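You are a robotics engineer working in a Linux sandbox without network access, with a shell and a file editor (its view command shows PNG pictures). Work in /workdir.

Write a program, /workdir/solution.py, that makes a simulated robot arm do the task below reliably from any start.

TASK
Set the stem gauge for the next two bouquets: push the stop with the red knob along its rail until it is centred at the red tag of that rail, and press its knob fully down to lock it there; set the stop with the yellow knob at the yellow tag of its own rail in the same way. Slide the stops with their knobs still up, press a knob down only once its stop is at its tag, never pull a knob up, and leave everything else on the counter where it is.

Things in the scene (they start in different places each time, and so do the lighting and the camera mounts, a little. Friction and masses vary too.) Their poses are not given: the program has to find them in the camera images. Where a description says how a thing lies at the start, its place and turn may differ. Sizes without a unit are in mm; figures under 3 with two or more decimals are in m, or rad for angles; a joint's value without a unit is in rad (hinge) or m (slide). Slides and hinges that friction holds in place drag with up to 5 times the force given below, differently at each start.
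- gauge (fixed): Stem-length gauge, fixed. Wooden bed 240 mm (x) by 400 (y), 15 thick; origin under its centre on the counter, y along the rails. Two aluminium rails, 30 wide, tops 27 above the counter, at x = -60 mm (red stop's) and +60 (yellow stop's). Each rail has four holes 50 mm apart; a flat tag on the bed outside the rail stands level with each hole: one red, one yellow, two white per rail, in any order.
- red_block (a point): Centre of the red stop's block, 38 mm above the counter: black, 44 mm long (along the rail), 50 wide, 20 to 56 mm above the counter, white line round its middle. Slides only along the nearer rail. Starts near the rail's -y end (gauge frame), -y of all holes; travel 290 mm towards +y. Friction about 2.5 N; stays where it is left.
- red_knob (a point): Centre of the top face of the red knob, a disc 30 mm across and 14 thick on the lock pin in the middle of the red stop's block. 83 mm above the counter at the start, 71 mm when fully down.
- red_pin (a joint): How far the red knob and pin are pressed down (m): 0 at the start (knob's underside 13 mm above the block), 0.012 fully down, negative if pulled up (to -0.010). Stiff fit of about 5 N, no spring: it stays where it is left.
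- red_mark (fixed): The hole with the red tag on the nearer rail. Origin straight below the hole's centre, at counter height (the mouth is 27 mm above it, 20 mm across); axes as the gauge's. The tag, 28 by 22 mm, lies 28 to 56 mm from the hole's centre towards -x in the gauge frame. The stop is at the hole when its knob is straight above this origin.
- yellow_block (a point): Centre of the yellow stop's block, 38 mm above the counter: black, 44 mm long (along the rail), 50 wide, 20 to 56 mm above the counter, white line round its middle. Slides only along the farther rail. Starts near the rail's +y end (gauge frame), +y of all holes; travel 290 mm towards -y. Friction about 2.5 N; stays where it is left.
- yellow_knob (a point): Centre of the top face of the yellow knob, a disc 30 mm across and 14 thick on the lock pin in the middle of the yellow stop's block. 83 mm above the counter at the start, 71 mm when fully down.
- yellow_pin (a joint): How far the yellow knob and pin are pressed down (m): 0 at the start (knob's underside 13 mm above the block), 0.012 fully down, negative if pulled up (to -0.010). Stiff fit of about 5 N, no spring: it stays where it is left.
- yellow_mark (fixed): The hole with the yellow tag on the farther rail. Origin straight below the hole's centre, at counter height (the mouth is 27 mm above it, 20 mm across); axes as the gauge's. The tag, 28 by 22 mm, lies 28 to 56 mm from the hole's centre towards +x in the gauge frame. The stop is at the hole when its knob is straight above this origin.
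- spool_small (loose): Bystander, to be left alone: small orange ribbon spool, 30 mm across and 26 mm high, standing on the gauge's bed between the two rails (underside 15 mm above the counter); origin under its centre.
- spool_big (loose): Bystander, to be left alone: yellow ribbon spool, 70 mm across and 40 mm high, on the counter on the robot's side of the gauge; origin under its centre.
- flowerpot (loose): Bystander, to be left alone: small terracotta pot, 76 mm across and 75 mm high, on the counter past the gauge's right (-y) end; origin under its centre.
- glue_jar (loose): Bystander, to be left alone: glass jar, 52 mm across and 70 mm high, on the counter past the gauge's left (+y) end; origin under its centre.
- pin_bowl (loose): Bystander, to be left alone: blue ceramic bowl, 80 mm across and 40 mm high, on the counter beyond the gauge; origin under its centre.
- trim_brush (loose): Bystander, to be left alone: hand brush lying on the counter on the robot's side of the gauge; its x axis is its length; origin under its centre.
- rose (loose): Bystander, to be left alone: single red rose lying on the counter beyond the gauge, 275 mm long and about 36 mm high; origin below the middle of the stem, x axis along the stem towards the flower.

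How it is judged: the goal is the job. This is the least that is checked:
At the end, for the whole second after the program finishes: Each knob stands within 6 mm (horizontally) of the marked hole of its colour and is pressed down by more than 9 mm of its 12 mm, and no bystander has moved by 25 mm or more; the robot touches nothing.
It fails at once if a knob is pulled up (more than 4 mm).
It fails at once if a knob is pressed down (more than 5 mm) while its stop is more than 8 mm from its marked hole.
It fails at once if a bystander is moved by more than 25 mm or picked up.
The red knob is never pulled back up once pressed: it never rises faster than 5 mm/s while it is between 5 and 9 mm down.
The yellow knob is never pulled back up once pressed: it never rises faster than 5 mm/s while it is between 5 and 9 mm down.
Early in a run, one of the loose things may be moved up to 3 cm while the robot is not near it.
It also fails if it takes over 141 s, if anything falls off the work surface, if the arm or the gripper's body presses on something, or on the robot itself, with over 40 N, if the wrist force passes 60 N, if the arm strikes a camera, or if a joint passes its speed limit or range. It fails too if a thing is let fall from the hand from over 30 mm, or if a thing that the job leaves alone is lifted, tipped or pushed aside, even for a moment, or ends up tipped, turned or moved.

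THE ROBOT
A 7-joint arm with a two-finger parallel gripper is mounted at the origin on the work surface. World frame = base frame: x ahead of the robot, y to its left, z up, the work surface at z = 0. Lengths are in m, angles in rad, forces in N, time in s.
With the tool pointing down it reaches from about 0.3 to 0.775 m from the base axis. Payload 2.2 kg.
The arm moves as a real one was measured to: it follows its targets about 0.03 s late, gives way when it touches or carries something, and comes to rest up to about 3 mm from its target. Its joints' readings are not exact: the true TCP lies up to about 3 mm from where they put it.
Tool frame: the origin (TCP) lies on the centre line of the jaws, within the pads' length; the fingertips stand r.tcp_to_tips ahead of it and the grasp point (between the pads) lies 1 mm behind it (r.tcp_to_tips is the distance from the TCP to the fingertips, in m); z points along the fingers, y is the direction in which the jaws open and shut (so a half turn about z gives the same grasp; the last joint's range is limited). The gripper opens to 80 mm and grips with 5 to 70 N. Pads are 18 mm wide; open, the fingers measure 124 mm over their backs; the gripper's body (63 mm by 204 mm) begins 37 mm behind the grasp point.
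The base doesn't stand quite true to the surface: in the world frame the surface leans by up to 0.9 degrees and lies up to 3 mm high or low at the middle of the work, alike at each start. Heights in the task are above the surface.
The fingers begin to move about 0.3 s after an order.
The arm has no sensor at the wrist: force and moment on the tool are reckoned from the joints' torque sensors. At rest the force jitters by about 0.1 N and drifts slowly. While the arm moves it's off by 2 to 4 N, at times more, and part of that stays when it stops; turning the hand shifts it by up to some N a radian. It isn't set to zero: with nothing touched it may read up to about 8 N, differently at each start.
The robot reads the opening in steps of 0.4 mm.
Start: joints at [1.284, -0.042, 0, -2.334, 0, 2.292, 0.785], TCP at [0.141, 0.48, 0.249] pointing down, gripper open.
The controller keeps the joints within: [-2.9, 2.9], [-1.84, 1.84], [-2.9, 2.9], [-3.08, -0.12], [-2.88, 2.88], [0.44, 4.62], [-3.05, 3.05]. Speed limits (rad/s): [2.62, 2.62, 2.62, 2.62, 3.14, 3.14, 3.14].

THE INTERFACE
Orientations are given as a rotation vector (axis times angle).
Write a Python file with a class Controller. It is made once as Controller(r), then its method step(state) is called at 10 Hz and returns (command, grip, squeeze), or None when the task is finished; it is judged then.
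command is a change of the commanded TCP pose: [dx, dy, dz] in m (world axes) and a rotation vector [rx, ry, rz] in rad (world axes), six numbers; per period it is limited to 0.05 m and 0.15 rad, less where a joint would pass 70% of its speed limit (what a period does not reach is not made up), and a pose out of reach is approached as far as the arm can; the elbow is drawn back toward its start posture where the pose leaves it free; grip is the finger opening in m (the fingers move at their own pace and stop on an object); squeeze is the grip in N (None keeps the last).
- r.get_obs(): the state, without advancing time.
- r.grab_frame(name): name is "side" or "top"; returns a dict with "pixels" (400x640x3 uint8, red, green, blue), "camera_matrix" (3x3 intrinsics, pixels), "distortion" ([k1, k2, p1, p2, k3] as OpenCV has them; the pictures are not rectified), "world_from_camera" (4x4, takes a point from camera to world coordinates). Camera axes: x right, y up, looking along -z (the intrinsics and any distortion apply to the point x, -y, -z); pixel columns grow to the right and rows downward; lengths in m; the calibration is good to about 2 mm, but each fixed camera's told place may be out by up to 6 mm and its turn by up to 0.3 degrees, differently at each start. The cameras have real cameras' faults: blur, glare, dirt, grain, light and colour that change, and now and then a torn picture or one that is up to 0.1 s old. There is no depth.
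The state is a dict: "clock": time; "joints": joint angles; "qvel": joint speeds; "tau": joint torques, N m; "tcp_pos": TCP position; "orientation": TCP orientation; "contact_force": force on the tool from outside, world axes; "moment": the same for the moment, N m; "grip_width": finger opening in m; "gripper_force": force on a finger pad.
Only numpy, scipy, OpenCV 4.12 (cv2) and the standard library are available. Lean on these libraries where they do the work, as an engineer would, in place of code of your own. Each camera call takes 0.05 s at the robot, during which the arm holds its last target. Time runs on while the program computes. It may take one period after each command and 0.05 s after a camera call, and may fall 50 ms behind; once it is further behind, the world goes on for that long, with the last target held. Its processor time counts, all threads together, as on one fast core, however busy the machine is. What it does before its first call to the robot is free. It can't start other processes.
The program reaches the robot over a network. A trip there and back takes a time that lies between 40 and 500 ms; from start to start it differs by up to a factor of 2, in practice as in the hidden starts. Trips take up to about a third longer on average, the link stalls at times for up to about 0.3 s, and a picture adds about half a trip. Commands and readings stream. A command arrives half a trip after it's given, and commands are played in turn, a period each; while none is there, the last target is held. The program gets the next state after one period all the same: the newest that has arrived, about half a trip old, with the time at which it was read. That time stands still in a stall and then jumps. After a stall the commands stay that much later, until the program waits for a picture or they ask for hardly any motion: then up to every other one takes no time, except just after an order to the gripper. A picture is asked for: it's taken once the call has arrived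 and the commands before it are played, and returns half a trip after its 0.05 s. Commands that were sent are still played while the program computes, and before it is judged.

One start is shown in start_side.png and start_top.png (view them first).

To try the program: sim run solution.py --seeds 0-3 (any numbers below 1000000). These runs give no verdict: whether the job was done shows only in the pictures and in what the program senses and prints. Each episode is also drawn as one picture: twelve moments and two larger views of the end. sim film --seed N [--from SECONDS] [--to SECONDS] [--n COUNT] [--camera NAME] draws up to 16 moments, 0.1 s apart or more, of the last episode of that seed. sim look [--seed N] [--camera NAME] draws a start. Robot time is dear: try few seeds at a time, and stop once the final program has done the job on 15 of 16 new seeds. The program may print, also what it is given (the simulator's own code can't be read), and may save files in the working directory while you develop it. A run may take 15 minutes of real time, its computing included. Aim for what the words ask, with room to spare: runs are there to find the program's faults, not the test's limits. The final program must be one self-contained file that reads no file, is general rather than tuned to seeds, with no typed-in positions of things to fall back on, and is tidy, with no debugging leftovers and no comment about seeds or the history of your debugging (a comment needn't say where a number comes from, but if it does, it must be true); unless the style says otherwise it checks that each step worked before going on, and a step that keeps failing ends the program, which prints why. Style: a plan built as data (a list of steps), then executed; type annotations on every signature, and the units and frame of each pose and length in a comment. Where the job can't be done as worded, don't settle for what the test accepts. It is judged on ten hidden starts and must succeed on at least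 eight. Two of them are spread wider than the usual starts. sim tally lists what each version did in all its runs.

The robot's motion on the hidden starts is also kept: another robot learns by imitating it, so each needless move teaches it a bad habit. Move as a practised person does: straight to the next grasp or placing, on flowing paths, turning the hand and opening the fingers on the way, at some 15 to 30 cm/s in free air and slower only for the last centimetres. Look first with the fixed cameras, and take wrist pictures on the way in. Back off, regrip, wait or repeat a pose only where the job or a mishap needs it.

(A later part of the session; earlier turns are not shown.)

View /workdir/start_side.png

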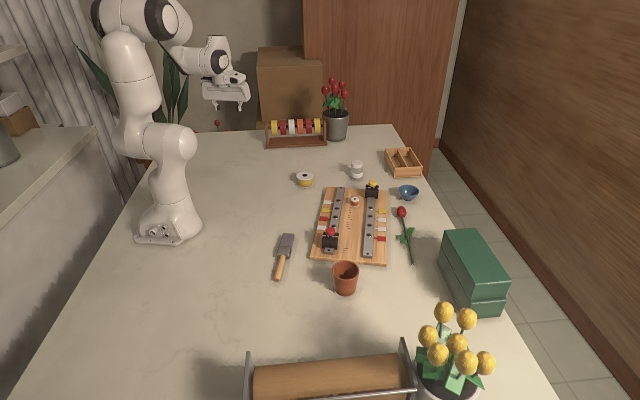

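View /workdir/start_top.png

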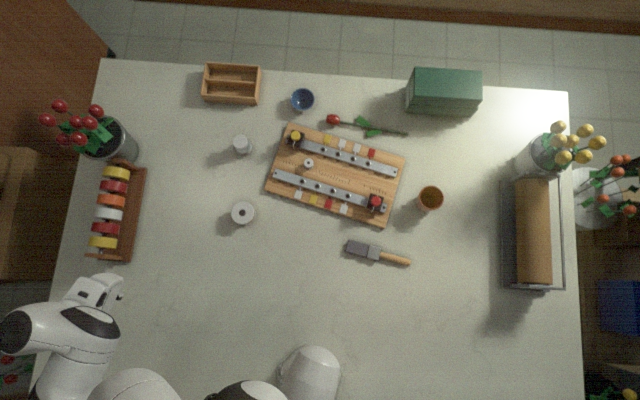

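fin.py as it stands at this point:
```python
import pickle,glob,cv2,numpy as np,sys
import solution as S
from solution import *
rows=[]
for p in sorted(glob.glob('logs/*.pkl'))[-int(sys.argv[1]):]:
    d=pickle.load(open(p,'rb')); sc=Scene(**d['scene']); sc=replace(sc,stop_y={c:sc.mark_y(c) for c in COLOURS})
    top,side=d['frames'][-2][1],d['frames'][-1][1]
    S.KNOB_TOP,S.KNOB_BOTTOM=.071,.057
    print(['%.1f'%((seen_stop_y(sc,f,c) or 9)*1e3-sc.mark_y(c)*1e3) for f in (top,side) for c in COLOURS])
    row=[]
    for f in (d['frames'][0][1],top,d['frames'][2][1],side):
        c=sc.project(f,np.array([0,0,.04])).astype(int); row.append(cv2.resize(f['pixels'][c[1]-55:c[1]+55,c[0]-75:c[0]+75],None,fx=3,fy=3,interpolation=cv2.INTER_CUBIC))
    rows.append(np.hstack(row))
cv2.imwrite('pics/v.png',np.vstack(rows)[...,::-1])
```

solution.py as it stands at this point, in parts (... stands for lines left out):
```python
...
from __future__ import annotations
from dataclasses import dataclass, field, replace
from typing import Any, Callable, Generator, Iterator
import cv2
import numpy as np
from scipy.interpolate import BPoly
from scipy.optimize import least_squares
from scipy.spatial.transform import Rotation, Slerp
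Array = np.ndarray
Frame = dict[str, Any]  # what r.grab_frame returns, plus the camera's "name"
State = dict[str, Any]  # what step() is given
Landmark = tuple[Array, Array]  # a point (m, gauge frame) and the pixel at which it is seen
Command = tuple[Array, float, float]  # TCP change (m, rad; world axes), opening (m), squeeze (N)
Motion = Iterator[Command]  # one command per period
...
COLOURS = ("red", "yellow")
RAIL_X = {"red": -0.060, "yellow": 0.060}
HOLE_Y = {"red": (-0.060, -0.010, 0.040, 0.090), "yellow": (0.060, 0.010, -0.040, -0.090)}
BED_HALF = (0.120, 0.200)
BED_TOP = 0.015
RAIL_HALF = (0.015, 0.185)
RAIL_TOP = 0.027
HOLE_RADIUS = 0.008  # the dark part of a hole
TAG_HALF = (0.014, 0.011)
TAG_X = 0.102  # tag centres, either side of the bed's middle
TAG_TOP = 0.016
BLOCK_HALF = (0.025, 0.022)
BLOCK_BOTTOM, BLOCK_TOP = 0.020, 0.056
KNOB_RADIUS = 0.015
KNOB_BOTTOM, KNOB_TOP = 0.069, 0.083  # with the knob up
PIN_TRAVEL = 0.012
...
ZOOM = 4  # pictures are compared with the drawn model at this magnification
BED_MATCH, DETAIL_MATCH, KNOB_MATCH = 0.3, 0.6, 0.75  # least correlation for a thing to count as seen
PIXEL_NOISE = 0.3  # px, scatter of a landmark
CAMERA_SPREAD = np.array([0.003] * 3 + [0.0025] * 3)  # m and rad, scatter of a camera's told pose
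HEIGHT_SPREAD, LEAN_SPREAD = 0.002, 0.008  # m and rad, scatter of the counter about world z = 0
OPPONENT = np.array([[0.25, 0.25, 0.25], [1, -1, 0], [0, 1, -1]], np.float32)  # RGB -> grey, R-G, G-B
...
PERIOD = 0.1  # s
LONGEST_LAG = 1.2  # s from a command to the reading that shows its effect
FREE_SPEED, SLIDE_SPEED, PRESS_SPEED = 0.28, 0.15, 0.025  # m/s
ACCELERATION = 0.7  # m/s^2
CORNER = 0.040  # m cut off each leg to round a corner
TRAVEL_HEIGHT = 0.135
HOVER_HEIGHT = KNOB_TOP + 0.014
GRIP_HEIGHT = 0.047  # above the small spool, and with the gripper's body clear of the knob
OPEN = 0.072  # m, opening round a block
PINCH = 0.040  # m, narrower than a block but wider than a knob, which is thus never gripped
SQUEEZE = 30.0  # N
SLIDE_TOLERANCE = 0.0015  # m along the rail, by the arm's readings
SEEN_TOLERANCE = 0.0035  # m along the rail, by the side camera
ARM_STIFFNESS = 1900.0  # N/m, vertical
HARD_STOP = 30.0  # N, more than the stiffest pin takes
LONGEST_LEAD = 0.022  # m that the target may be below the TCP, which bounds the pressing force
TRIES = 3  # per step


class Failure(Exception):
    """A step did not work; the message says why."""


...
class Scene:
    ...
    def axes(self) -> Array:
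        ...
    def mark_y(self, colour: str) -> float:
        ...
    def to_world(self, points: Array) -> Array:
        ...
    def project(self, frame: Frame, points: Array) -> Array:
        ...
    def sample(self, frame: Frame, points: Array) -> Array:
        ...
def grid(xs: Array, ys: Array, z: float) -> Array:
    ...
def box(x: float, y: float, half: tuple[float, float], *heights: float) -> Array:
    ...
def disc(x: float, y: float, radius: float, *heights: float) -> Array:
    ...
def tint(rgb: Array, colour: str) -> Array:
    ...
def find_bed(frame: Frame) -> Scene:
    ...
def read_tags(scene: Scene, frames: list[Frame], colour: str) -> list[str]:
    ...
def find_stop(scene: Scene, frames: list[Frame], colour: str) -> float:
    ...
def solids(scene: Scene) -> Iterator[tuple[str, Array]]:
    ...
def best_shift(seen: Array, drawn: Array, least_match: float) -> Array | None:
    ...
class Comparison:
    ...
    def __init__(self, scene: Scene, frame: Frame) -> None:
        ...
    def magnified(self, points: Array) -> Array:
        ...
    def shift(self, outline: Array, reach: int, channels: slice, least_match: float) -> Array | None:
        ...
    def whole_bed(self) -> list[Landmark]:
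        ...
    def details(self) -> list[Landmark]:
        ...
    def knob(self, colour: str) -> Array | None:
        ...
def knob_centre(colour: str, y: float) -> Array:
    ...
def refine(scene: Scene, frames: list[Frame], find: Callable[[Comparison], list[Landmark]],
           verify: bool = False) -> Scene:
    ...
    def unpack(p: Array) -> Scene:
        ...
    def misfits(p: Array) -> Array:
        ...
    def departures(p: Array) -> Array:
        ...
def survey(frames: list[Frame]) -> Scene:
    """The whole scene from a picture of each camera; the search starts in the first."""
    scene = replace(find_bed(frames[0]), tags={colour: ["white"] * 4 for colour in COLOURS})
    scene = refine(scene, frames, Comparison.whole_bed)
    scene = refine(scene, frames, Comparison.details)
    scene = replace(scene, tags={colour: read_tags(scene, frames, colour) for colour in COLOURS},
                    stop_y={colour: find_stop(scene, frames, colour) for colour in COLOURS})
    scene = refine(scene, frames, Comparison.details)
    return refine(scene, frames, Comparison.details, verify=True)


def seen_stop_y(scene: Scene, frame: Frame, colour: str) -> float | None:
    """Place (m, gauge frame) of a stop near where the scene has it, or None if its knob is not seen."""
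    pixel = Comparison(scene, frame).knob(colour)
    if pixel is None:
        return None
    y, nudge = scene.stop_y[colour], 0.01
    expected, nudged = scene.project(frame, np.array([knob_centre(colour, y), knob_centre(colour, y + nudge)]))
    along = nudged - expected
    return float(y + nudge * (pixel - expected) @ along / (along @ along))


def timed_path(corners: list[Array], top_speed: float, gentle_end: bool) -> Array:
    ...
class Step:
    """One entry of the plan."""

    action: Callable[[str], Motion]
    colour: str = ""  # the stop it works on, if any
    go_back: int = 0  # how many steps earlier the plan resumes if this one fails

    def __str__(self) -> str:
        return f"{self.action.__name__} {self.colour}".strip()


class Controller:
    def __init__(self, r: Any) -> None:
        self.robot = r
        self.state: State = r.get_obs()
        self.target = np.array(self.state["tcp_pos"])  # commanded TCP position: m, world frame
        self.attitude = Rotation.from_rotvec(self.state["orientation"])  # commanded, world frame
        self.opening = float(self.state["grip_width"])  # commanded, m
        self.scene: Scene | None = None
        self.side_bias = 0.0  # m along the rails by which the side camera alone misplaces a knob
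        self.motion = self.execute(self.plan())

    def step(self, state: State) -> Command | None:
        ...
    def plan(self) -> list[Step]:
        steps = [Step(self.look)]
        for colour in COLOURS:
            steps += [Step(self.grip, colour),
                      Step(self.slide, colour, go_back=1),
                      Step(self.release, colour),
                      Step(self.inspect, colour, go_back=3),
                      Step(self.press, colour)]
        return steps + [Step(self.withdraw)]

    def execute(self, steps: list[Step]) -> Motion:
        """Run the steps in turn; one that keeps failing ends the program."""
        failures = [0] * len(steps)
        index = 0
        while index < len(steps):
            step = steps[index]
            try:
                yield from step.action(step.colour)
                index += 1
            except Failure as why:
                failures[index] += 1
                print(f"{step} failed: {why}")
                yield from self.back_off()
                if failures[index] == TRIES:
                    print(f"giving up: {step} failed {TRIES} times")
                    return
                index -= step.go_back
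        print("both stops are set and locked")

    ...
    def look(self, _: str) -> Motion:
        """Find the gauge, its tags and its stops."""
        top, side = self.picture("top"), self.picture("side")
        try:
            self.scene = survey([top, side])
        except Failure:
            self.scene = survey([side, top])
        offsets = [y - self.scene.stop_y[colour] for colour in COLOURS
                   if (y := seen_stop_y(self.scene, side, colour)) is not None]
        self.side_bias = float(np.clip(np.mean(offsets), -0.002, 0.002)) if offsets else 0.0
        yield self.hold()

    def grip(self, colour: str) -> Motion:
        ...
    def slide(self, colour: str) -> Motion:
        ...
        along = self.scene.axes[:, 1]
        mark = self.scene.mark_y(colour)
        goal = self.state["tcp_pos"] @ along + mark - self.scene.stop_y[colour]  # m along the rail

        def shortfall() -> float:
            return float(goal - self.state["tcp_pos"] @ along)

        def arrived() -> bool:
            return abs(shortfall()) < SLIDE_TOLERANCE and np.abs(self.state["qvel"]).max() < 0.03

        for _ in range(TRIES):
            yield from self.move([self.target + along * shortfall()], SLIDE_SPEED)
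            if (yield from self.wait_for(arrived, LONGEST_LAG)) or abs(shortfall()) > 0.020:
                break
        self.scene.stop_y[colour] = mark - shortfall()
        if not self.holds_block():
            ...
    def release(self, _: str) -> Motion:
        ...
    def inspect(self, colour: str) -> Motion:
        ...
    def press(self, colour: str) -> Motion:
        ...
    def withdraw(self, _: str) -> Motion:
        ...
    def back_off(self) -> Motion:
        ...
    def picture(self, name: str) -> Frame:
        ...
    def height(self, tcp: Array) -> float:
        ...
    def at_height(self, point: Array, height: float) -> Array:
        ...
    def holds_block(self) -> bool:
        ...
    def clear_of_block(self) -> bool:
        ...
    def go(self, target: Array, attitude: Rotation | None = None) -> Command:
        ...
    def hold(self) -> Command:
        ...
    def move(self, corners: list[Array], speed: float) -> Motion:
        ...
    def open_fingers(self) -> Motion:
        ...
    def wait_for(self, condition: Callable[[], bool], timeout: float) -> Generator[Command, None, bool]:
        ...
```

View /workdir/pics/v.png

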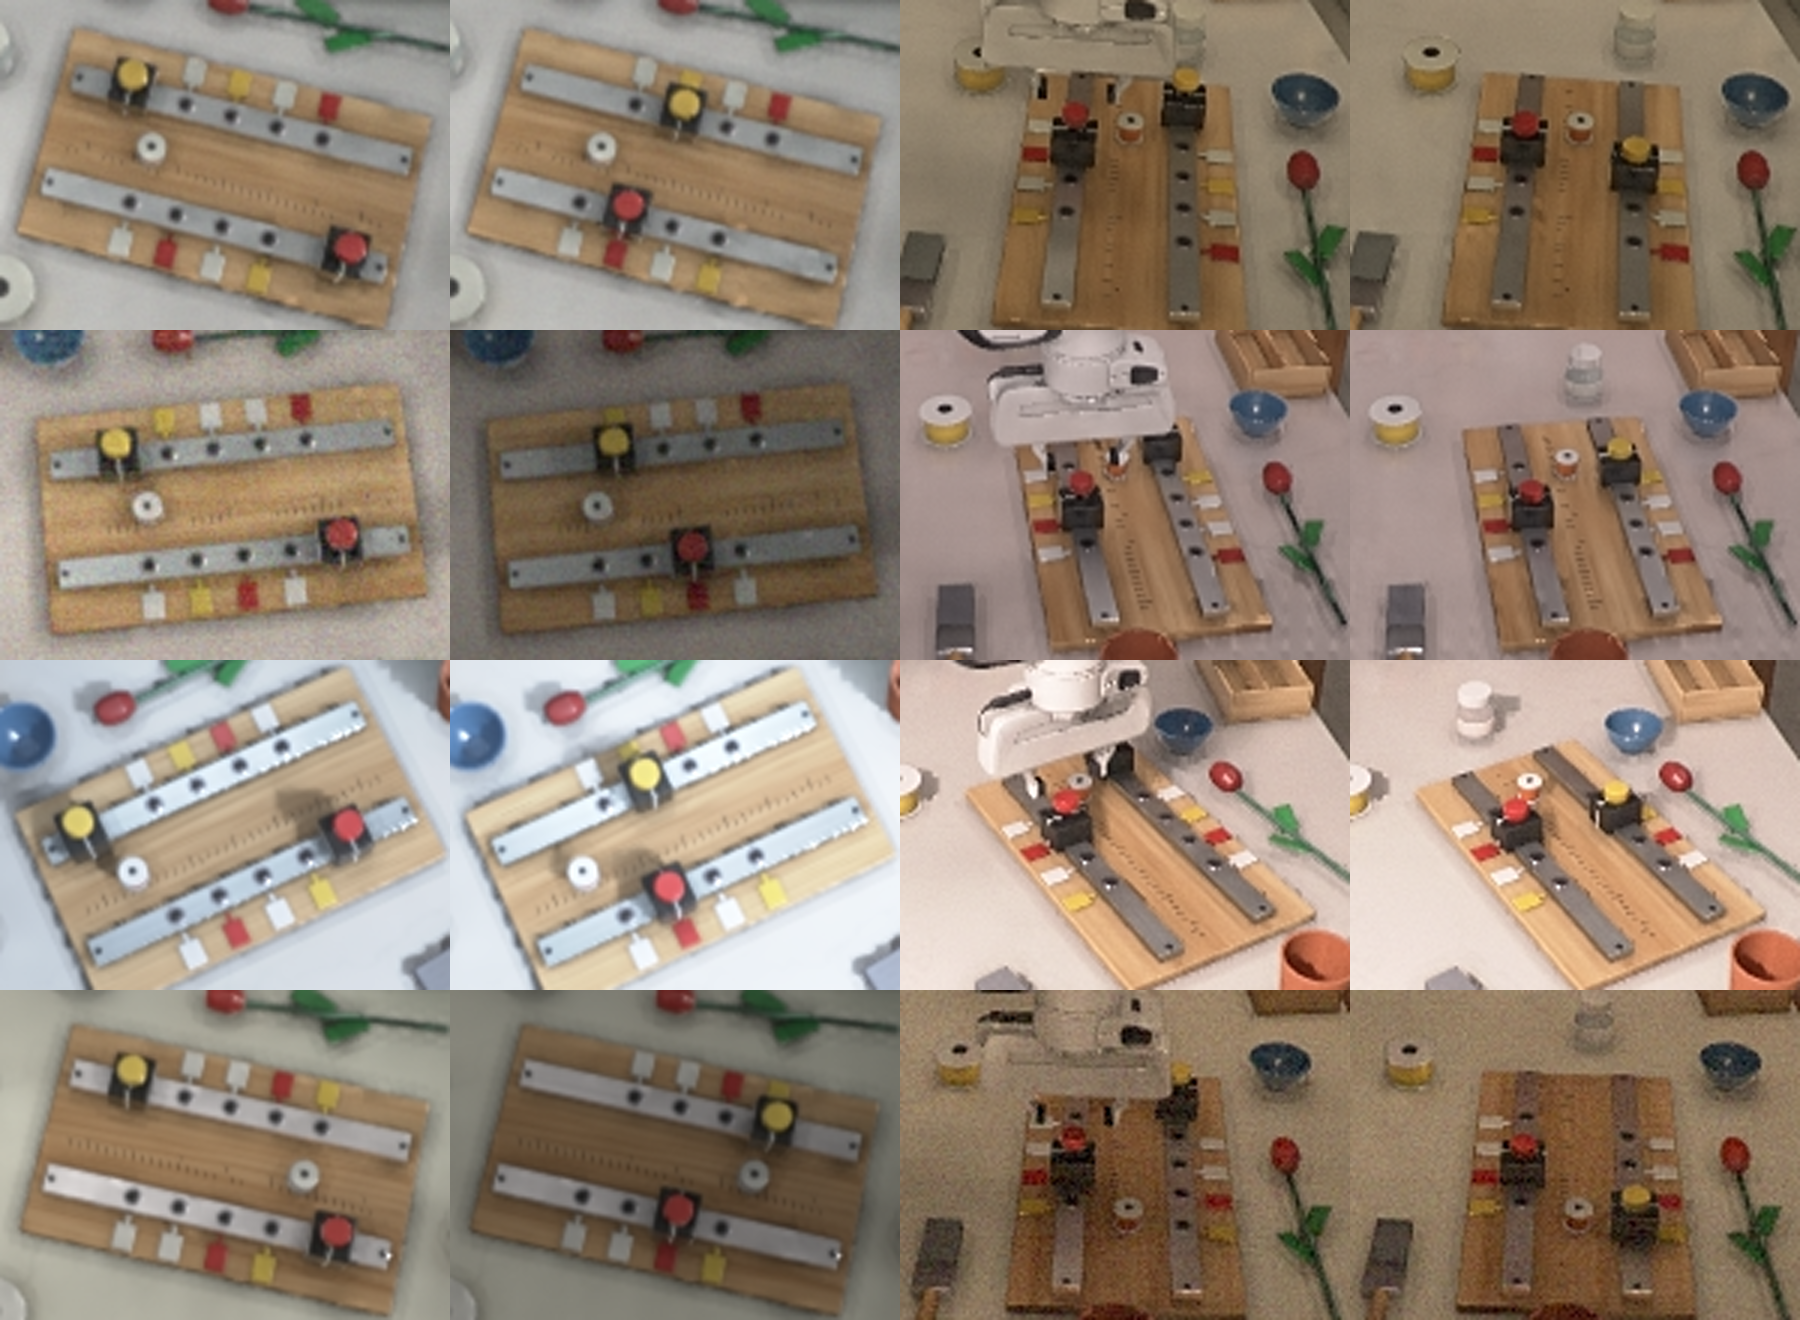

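```bash
cd /workdir; python3 - <<'E'
import pickle,glob,numpy as np
np.set_printoptions(precision=3,suppress=True)
d=pickle.load(open(sorted(glob.glob('logs/*.pkl'))[-1],'rb'))
for t,st,_,_ in d['log']:
    if 8<st['clock']<8.8: print(st['qvel'],st['joints'])
s=open('solution.py').read()
s=s.replace('''        def arrived() -> bool:
            return abs(shortfall()) < SLIDE_TOLERANCE and np.abs(self.state["qvel"]).max() < 0.03

''','')
s=s.replace('''            if (yield from self.wait_for(arrived, LONGEST_LAG)) or abs(shortfall()) > 0.020:
                break
''','''            arrived = yield from self.wait_for(lambda: abs(shortfall()) < SLIDE_TOLERANCE, LONGEST_LAG)
            if arrived or abs(shortfall()) > LONGEST_LEAD:
                break
''')
s=s.replace("# m that the target may be below the TCP, which bounds the pressing force","# m that the target may be ahead of a held-up TCP, which bounds the force")
s=s.replace('''    pixel = Comparison(scene, frame).knob(colour)
    if pixel is None:
        return None
''','''    view = Comparison(scene, frame)
    pixel, details = view.knob(colour), view.details()
    if pixel is None or len(details) < 6:
        return None
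    pixel = pixel - np.median([seen - scene.project(frame, point) for point, seen in details], axis=0)
''')
s=s.replace('''    """Place (m, gauge frame) of a stop near where the scene has it, or None if its knob is not seen."""''','''    """Place (m, gauge frame) of a stop among the tags and holes of one picture, or None if it is not seen."""''')
a=s.index('        top, side = self.picture("top")'); b=s.index('        offsets = [y -')
s=s[:a]+'''        self.pictures.append((self.picture("top"), self.picture("side")))
        top, side = self.pictures[-1]
        choices = [[top, side], [side, top]]
        if len(self.pictures) >= 3:  # single pictures have failed: pool them, and do without the side if need be
            top, side = map(pooled, zip(*self.pictures))
            choices += [[top, side], [top]]
        for frames in choices:
            try:
                self.scene = survey(frames)
                break
            except Failure:
                if frames is choices[-1]:
                    raise
'''+s[b:]
s=s.replace('''        self.scene: Scene | None = None
''','''        self.pictures: list[tuple[Frame, Frame]] = []  # top and side, from before the arm moves
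        self.scene: Scene | None = None
''')
s=s.replace('''def seen_stop_y(''','''def pooled(frames: tuple[Frame, ...]) -> Frame:
    """Median of one camera's pictures of a still scene, which has less grain and no tears."""
    return {**frames[0], "pixels": np.median([frame["pixels"] for frame in frames], axis=0).astype(np.uint8)}


def seen_stop_y(''')
s=s.replace('"""The whole scene from a picture of each camera; the search starts in the first."""','"""The whole scene from one picture per camera; the search starts in the first."""')
s=s.replace('''fails

    def __str__''','''fails
    tries: int = TRIES

    def __str__''').replace("TRIES = 3  # per step","TRIES = 3").replace("[Step(self.look)]","[Step(self.look, tries=6)]")
s=s.replace('failures[index] == TRIES','failures[index] == step.tries').replace('failed {TRIES} times','failed {step.tries} times')
open('solution.py','w').write(s)
E
python3 - <<'E'
import pickle,glob,numpy as np
from solution import *
np.set_printoptions(precision=1,suppress=True)
for p in sorted(glob.glob('logs/*.pkl')+glob.glob('old/*.pkl')):
    d=pickle.load(open(p,'rb')); fr=[dict(f,name=n) for n,f in d['frames']]
    sc=survey(fr[:2]); t=survey(fr[:1]); b=[seen_stop_y(sc,fr[1],c)-sc.stop_y[c] for c in COLOURS]; o=[]
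    print('top only',(t.origin-sc.origin)*1e3,np.array([t.stop_y[c]-sc.stop_y[c] for c in COLOURS])*1e3,end=' ')
    for c,f in zip(COLOURS,[f for f in fr[2:] if f['name']=='side']):
        sc.stop_y[c]=sc.mark_y(c); o.append(seen_stop_y(sc,f,c)-sc.stop_y[c]-np.mean(b))
    print(np.array(b)*1e3,np.array(o)*1e3)
E
cat > faults.py <<'E'

_D=Controller
class Controller(_D):
    def look(s,c):
        yield from _D.look(s,c)
        s.scene.stop_y['red']+=0.008
    def grip(s,c):
        global GRIP_HEIGHT
        if c=='yellow' and not hasattr(s,'_f'): s._f=1; GRIP_HEIGHT=0.064
        try: yield from _D.grip(s,c)
        finally: GRIP_HEIGHT=0.047
E
cat solution.py devtail.py faults.py > dev.py; sim run dev.py --seeds 6; cat solution.py devtail.py > dev.py; sim run dev.py --seeds 7-9; python3 fin.py 4
```

View /workdir/pics/v.png

```text
[-0.072 -0.004  0.061  0.    -0.061 -0.     0.043] [-0.039  0.444 -0.139 -2.294  0.168  2.741 -0.965]
[-0.055 -0.004  0.05  -0.003 -0.057  0.005  0.041] [-0.046  0.443 -0.133 -2.294  0.161  2.741 -0.961]
[-0.055 -0.004  0.049 -0.003 -0.054  0.004  0.038] [-0.051  0.443 -0.129 -2.294  0.156  2.742 -0.957]
[-0.056 -0.003  0.051 -0.003 -0.054  0.003  0.036] [-0.057  0.443 -0.124 -2.294  0.151  2.742 -0.953]
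[-0.053 -0.002  0.047 -0.002 -0.049  0.003  0.036] [-0.062  0.442 -0.119 -2.295  0.146  2.742 -0.95 ]
[-0.048 -0.002  0.045 -0.001 -0.048  0.003  0.034] [-0.067  0.442 -0.115 -2.295  0.141  2.743 -0.946]
[-0.05  -0.004  0.044 -0.002 -0.049  0.003  0.033] [-0.072  0.442 -0.11  -2.295  0.136  2.743 -0.943]
[-0.046 -0.     0.042 -0.003 -0.043  0.     0.032] [-0.076  0.442 -0.106 -2.295  0.132  2.743 -0.94 ]
top only [-2.5 -2.   1.1] [0.5 0.5] [-1.2 -2.1] [-0.1  1. ]
top only [ 0.1 -2.1  0.1] [-0.2  0. ] [-1.  -1.5] [0.5 0.4]
top only [-1.2 -0.4 -0.6] [0.5 0.1] [-1.5 -0.8] [-0.9  0.5]
top only [-2.2 -0.5  0.2] [0.3 0.1] [-1.9 -1.1] [ 0.6 -0.4]
top only [-2.5  2.6  0.5] [0.1 0.2] [-1.  -0.7] [-0.8  0.6]
top only [1.8 1.3 0.2] [0.1 0.1] [-1.7 -1. ] [-0.7  0.8]
seed 6: ran (41.29 s, 0.71 s of it while the program computed)
  peaks (forces smoothed over 0.04 s; joint_speed as a share of its limit): {'wrist_N': 28.1, 'joint_speed': 0.38}
  printed:
    inspect red failed: the stop is seen -4.0 mm from its hole
    red stop seen -2.9 mm from its hole
    red knob pressed 12.0 mm, end stop felt at 22 N
    grip yellow failed: the fingers closed to 40 mm, not on the block
    yellow stop seen -0.1 mm from its hole
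    yellow knob pressed 12.2 mm, end stop felt at 20 N
    both stops are set and locked
    done at 35.9
seed 6 drawn, picture: /workdir/pics/film_17_6.png
1 run
seed 7: ran (25.74 s, 0.82 s of it while the program computed)
  peaks (forces smoothed over 0.04 s; joint_speed as a share of its limit): {'wrist_N': 30.53, 'joint_speed': 0.31}
  printed:
    red stop seen -0.7 mm from its hole
    red knob pressed 12.2 mm, end stop felt at 18 N
    yellow stop seen +0.5 mm from its hole
    yellow knob pressed 12.2 mm, end stop felt at 16 N
    both stops are set and locked
    done at 20.9417
seed 8: ran (26.84 s, 0.84 s of it while the program computed)
  peaks (forces smoothed over 0.04 s; joint_speed as a share of its limit): {'wrist_N': 25.14, 'joint_speed': 0.38}
  printed:
    red stop seen -0.4 mm from its hole
    red knob pressed 12.1 mm, end stop felt at 17 N
    yellow stop seen +0.6 mm from its hole
    yellow knob pressed 12.1 mm, end stop felt at 23 N
    both stops are set and locked
    done at 21.8167
seed 9: ran (28.26 s, 0.72 s of it while the program computed)
  peaks (forces smoothed over 0.04 s; joint_speed as a share of its limit): {'wrist_N': 26.63, 'joint_speed': 0.37}
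  printed:
    red stop seen -1.1 mm from its hole
    red knob pressed 12.1 mm, end stop felt at 19 N
    yellow stop seen +1.6 mm from its hole
    yellow knob pressed 12.3 mm, end stop felt at 19 N
    both stops are set and locked
    done at 22.7917
seed 7 drawn, picture: /workdir/pics/film_20_7.png
seed 8 drawn, picture: /workdir/pics/film_20_8.png
seed 9 drawn, picture: /workdir/pics/film_20_9.png
3 run
['-4.3', '0.2', '-3.7', '-1.6']
['-0.8', '1.1', '-1.8', '-0.3']
['-1.1', '1.1', '-1.5', '-0.6']
['-0.3', '0.2', '-1.7', '-0.4']
```

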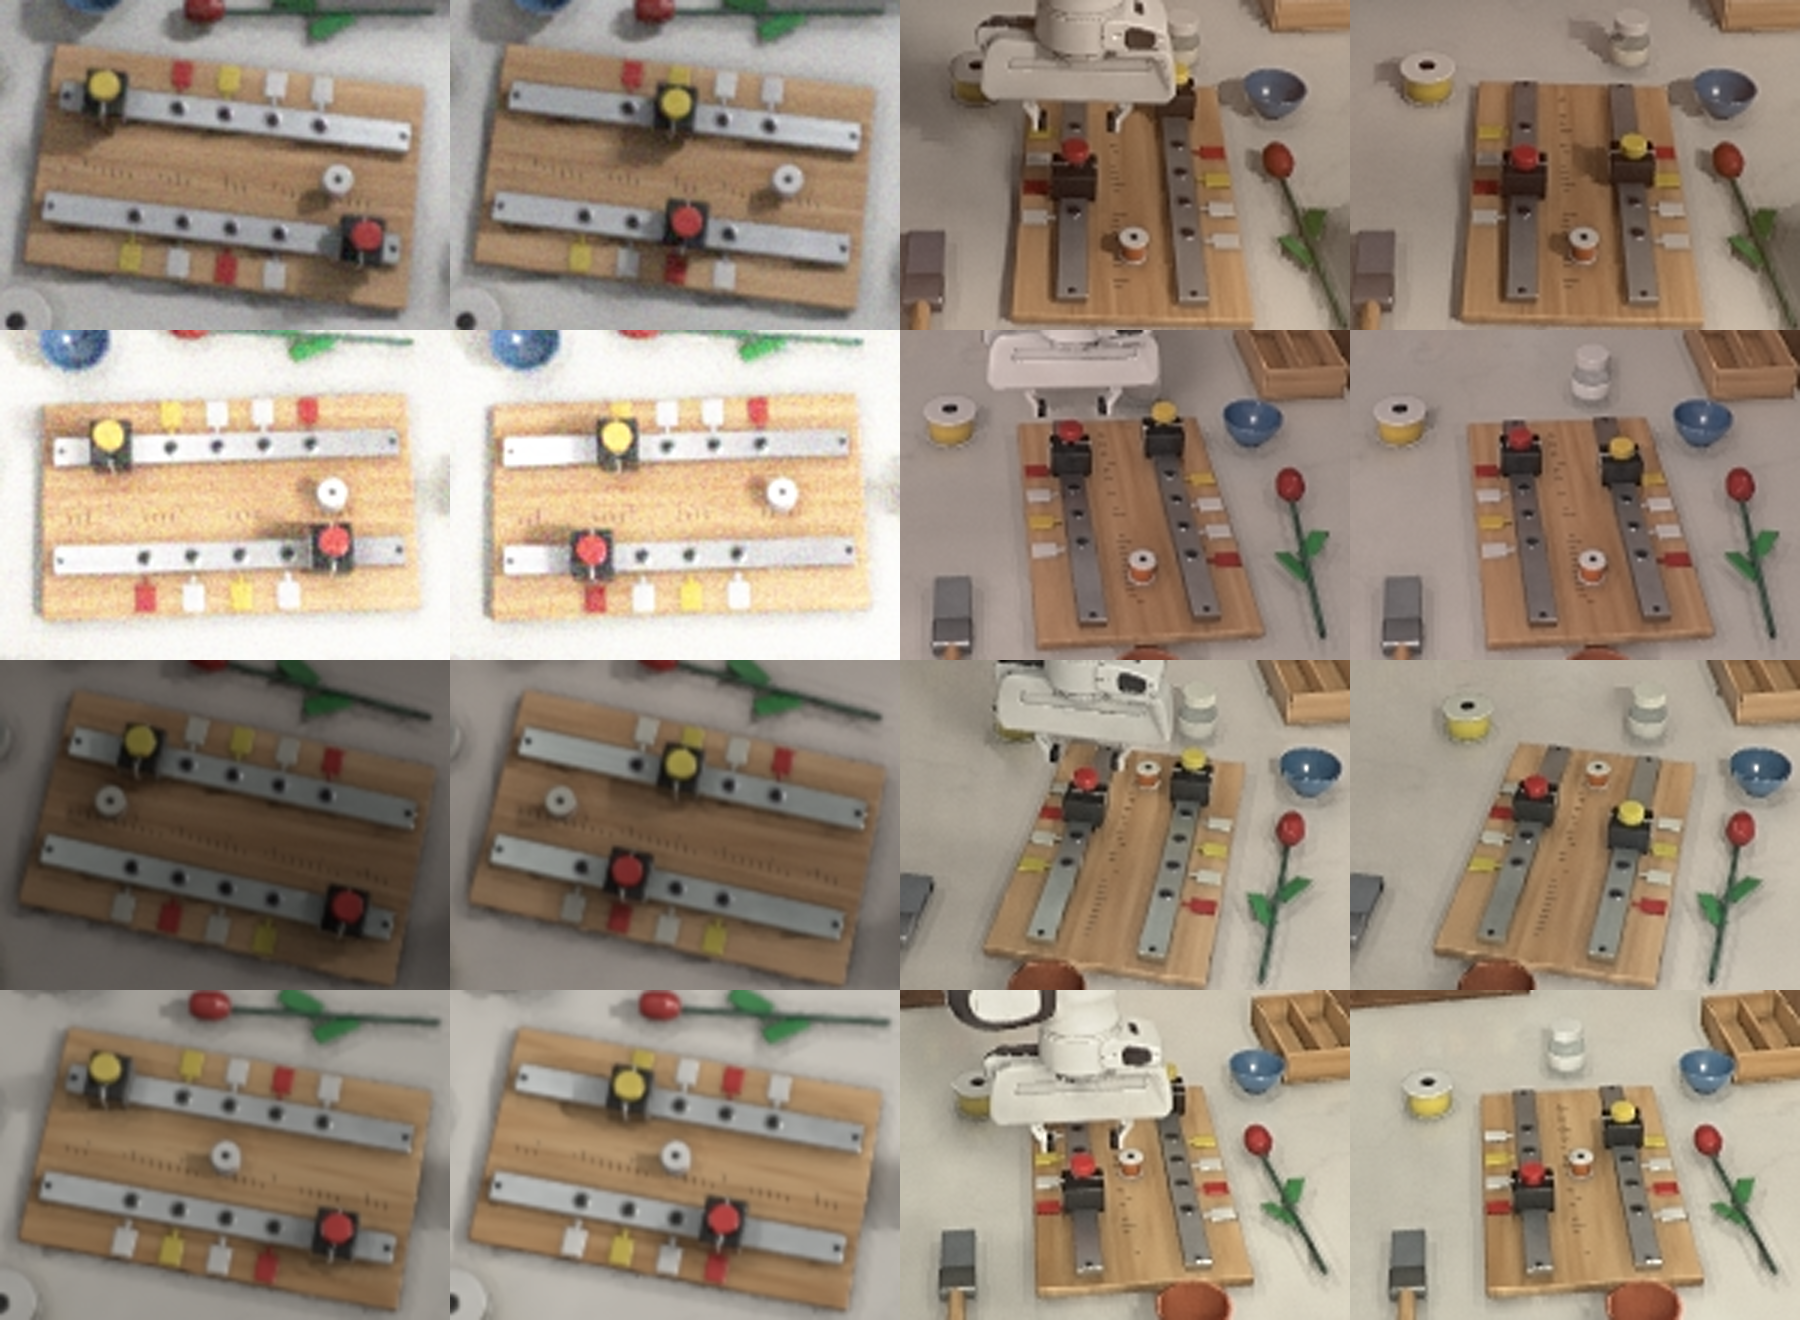

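```bash
cd /workdir; cat > gain.py <<'E'
import pickle,glob,numpy as np,sys
import solution as S
from solution import *
np.set_printoptions(precision=1,suppress=True,linewidth=200)
orig=S.solids
def one(sc):
    for m,p in orig(sc): yield m.replace(' knob side',' knob'),p
D=[pickle.load(open(p,'rb')) for p in sorted(glob.glob('logs/*.pkl')+glob.glob('old/*.pkl'))]
D=[[dict(f,name=n) for n,f in d['frames']] for d in D]; D=[d for d in D if len(d)<=6]
for name,fn in (('two',orig),('one',one)):
    S.solids=fn; R=[];B=[];ST=[]
    for fr in D:
        sc=survey(fr[:2]); s2=sc
        for _ in range(3): s2=refine(s2,fr[:2],Comparison.details)
        ST+=[s2.stop_y[c]-sc.stop_y[c] for c in COLOURS]
        def it(sc,f,c,y):
            o=[]
            for k in range(4):
                y=seen_stop_y(replace(sc,stop_y={**sc.stop_y,c:y}),f,c) if y is not None else None; o.append(np.nan if y is None else y)
            return np.array(o)
        b=[it(sc,fr[1],c,sc.stop_y[c])-sc.stop_y[c] for c in COLOURS]; B+=b
        for c,f in zip(COLOURS,[f for f in fr[2:] if f['name']=='side']):
            sc.stop_y[c]=m=sc.mark_y(c)
            R.append([it(sc,f,c,m+e)-m-np.mean(b,0) for e in (-.015,-.008,0,.008,.015)])
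    R=np.array(R)*1e3; print(name,'survey drift',np.abs(ST).max()*1e3,'bias',np.mean(B,0)*1e3,np.std(B,0)*1e3); print(np.c_[np.nanmean(R,0),np.nanstd(R,0),np.isnan(R).sum(0)])
E
python3 gain.py
```

```text
two survey drift 0.15232148093922981 bias [-1.3 -1.9 -2.2 -2.4] [0.4 0.7 0.9 0.9]
[[-6.9 -3.7 -2.2 -1.4  2.3  2.5  2.5  2.6  0.   0.   0.   0. ]
 [-3.9 -2.1 -1.2 -0.8  1.4  1.7  1.9  2.   0.   0.   0.   0. ]
 [ 0.1  0.2  0.2  0.2  0.6  1.   1.2  1.3  0.   0.   0.   0. ]
 [ 3.6  1.9  1.1  0.7  1.2  1.2  1.2  1.2  0.   0.   0.   0. ]
 [ 6.3  3.2  1.8  1.   2.3  1.6  1.4  1.3  1.   1.   1.   1. ]]
one survey drift 0.15743457996704457 bias [-0.3 -0.3 -0.3 -0.3] [0.6 0.6 0.6 0.6]
[[-1.   0.   0.2  0.2  1.7  1.7  1.7  1.7  0.   0.   0.   0. ]
 [-0.4  0.1  0.2  0.2  1.7  1.7  1.7  1.7  0.   0.   0.   0. ]
 [ 0.2  0.1  0.2  0.2  1.6  1.7  1.6  1.7  0.   0.   0.   0. ]
 [ 0.7  0.2  0.2  0.2  1.7  1.6  1.7  1.6  0.   0.   0.   0. ]
 [ 0.7  0.2  0.2  0.2  1.9  1.7  1.6  1.6  0.   0.   0.   0. ]]
```

```bash
cd /workdir; cat > gain.py <<'E'
import pickle,glob,numpy as np,sys,cv2
import solution as S
from solution import *
np.set_printoptions(precision=1,suppress=True,linewidth=200)
orig=S.solids
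def one(sc):
    for m,p in orig(sc): yield m.replace(' knob side',' knob'),p
S.solids=one
D=[pickle.load(open(p,'rb')) for p in sorted(glob.glob('logs/*.pkl')+glob.glob('old/*.pkl'))]
D=[[dict(f,name=n) for n,f in d['frames']] for d in D]; D=[d for d in D if len(d)<=6]
k0=Comparison.knob; inv=np.linalg.inv(OPPONENT)
def mk(fn):
    def knob(self,c):
        a,b=self.seen,self.drawn
        self.seen,self.drawn=[fn(cv2.transform(x,inv),c).astype(np.float32) for x in (a,b)]
        try: return k0(self,c)
        finally: self.seen,self.drawn=a,b
    return knob
def ratio(k): return lambda x,c: cv2.transform(x,OPPONENT)/(x.sum(-1,keepdims=True)+k)
def tn(x,c): return np.repeat(tint(x,c)[...,None],3,-1)
def tn2(x,c): return np.repeat(tint(x,c).clip(0)[...,None],3,-1)
def lg(k): return lambda x,c: cv2.transform(np.log(x.clip(0)+k),OPPONENT)
for name,fn in (('raw',k0),('ratio40',mk(ratio(40))),('ratio10',mk(ratio(10))),('ratio120',mk(ratio(120))),('tint',mk(tn)),('tint+',mk(tn2)),('log20',mk(lg(20)))):
    Comparison.knob=fn; R=[];B=[];Y=[]
    for fr in D:
        try: sc=survey(fr[:2])
        except Failure as e: print(e); continue
        Y+=list(sc.stop_y.values())
        def it(sc,f,c,y):
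            for k in range(2):
                y=seen_stop_y(replace(sc,stop_y={**sc.stop_y,c:y}),f,c) if y is not None else None
            return np.nan if y is None else y
        B+=[it(sc,fr[1],c,sc.stop_y[c])-sc.stop_y[c] for c in COLOURS]
        for c,f in zip(COLOURS,[f for f in fr[2:] if f['name']=='side']):
            sc.stop_y[c]=m=sc.mark_y(c)
            R.append(it(sc,f,c,m)-m)
    R=np.array(R)*1e3;B=np.array(B)*1e3
    if name=='raw': Y0=np.array(Y)
    print(name,'start %.1f±%.1f'%(np.nanmean(B),np.nanstd(B)),'inspect %.1f±%.1f'%(np.nanmean(R),np.nanstd(R)),R, np.abs(Y-Y0).max()*1e3 if len(Y)==len(Y0) else '')
E
python3 gain.py
```

```text
raw start -0.3±0.6 inspect -0.1±1.6 [ 0.6  0.7  1.9  2.1 -1.9 -0.4 -2.1  0.4 -2.6  3.1 -1.2  1.8 -1.6 -1.  -1.6 -0.1 -1.6  1. ] 0.0
ratio40 start -1.6±1.0 inspect -1.4±1.8 [ 0.2  nan -0.4  0.3 -2.7 -0.6 -2.1  nan -3.2  2.7 -1.9  1.  -3.  -3.2 -2.1  nan -3.5 -1.8] 0.5109766818293393
ratio10 start -2.0±1.3 inspect -2.0±1.7 [-0.7  nan -1.5 -0.  -2.9 -2.6 -1.9  nan -4.1  1.8 -2.2  0.  -3.3 -3.6 -2.2  nan -4.4  nan] 0.6793817802545621
ratio120 start -1.1±0.8 inspect -0.5±1.8 [ 0.6  1.4  0.5  1.2 -2.4  0.4 -1.8  1.3 -2.8  3.5 -1.5  1.5 -2.5 -2.  -2.  -1.4 -2.7 -0.1] 0.4186457968303192
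tint start -1.2±0.9 inspect -1.9±1.3 [ 0.1 -3.2 -0.3 -0.1 -2.6 -1.2 -2.2  nan -3.1  0.4 -1.9 -1.1 -3.  -3.8 -2.2 -2.3 -3.5 -1.5] 0.919745818703438
tint+ start -1.0±1.3 inspect -1.7±1.4 [-0.  -3.4 -0.3  0.2 -2.6 -0.1 -1.8 -1.7 -3.1  0.8 -1.9 -1.  -3.1 -3.9 -2.2 -1.4 -3.5 -1.5] 0.8017860855040054
log20 start -1.5±1.0 inspect -1.0±1.8 [ 0.2  0.3 -0.1  0.4 -2.6 -0.1 -1.9  1.1 -3.   3.  -1.9  1.3 -2.9 -3.1 -2.  -1.2 -3.2 -1.7] 0.48848350236860294
```

```bash
cd /workdir; python3 - <<'E'
s=open('gain.py').read()
a=s.index("for name,fn in"); b=s.index("\n",a)
s=s[:a]+'''def var(parts,ch):
    def knob(self,c):
        x,y=RAIL_X[c],self.scene.stop_y[c]
        k=disc(x,y,KNOB_RADIUS,KNOB_BOTTOM,KNOB_TOP)
        o={'k':k,'kb':np.vstack([k,box(x,y,BLOCK_HALF,BLOCK_BOTTOM,BLOCK_TOP)]),'b':box(x,y,BLOCK_HALF,BLOCK_BOTTOM,BLOCK_TOP)}[parts]
        sh=self.shift(o,4,ch,0.6)
        return None if sh is None else self.scene.project(self.frame,k.mean(0))+sh
    return knob
for name,fn in (('raw',k0),('k3',var('k',slice(0,3))),('kb3',var('kb',slice(0,3))),('kb2',var('kb',slice(1,3))),('b3',var('b',slice(0,3))),('kbL',var('kb',slice(0,1)))):'''+s[b:]
s+='''
Comparison.knob=k0; T=[]
for fr in D:
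    sc=survey(fr[:2])
    for c,f in zip(COLOURS,[f for f in fr[2:] if f['name']=='side']):
        sc.stop_y[c]=sc.mark_y(c); v=Comparison(sc,f); x,y=v.magnified(knob_centre(c,sc.stop_y[c])).astype(int)
        T.append(np.vstack([cv2.resize(cv2.transform(im[y-45:y+75,x-55:x+55],inv).clip(0,255).astype(np.uint8),None,fx=2,fy=2) for im in (v.seen,v.drawn)]))
cv2.imwrite('pics/v.png',np.vstack([np.hstack(T[:9]),np.hstack(T[9:18])])[...,::-1])
'''
open('gain2.py','w').write(s)
E
python3 gain2.py
```

View /workdir/pics/v.png

```text
raw start -0.3±0.6 inspect -0.1±1.6 [ 0.6  0.7  1.9  2.1 -1.9 -0.4 -2.1  0.4 -2.6  3.1 -1.2  1.8 -1.6 -1.  -1.6 -0.1 -1.6  1. ] 0.0
k3 start -0.5±0.7 inspect -0.8±1.6 [-0.7 -1.   1.7  1.3 -1.1 -2.7 -2.1 -0.4 -2.8  2.  -2.   1.  -0.8 -0.9 -2.2 -3.3 -1.7  0.7] 0.3302704318454419
kb3 start -0.7±0.8 inspect -1.0±1.7 [-1.8 -1.4  0.1  0.4 -3.6  0.5 -3.1 -1.6 -3.4  2.1 -3.   0.8 -1.8  0.9 -2.2 -1.3 -1.9  1.5] 0.634807955007935
kb2 start -0.4±0.6 inspect -0.3±1.6 [ 0.2  0.2  1.6  1.6 -2.4  0.3 -2.1  0.3 -2.9  2.9 -1.6  1.1 -1.6 -0.8 -1.7  0.2 -1.6  1.4] 0.36648566446167985
b3 start -0.0±0.8 inspect 0.2±1.9 [-1.2  0.1  1.6  1.9 -2.7  0.2 -2.4 -0.5 -1.7  3.5 -1.6  2.3  0.1  2.5 -1.7 -0.1 -0.3  3.1] 0.7375925444921272
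kbL start -1.3±1.2 inspect -2.1±2.6 [-4.3 -2.7 -1.9 -0.3 -6.9  0.6 -3.8 -2.9 -3.9  1.8 -6.7  0.4 -2.9  2.1 -2.7 -1.8 -3.1  1.9] 1.667185139807903
```

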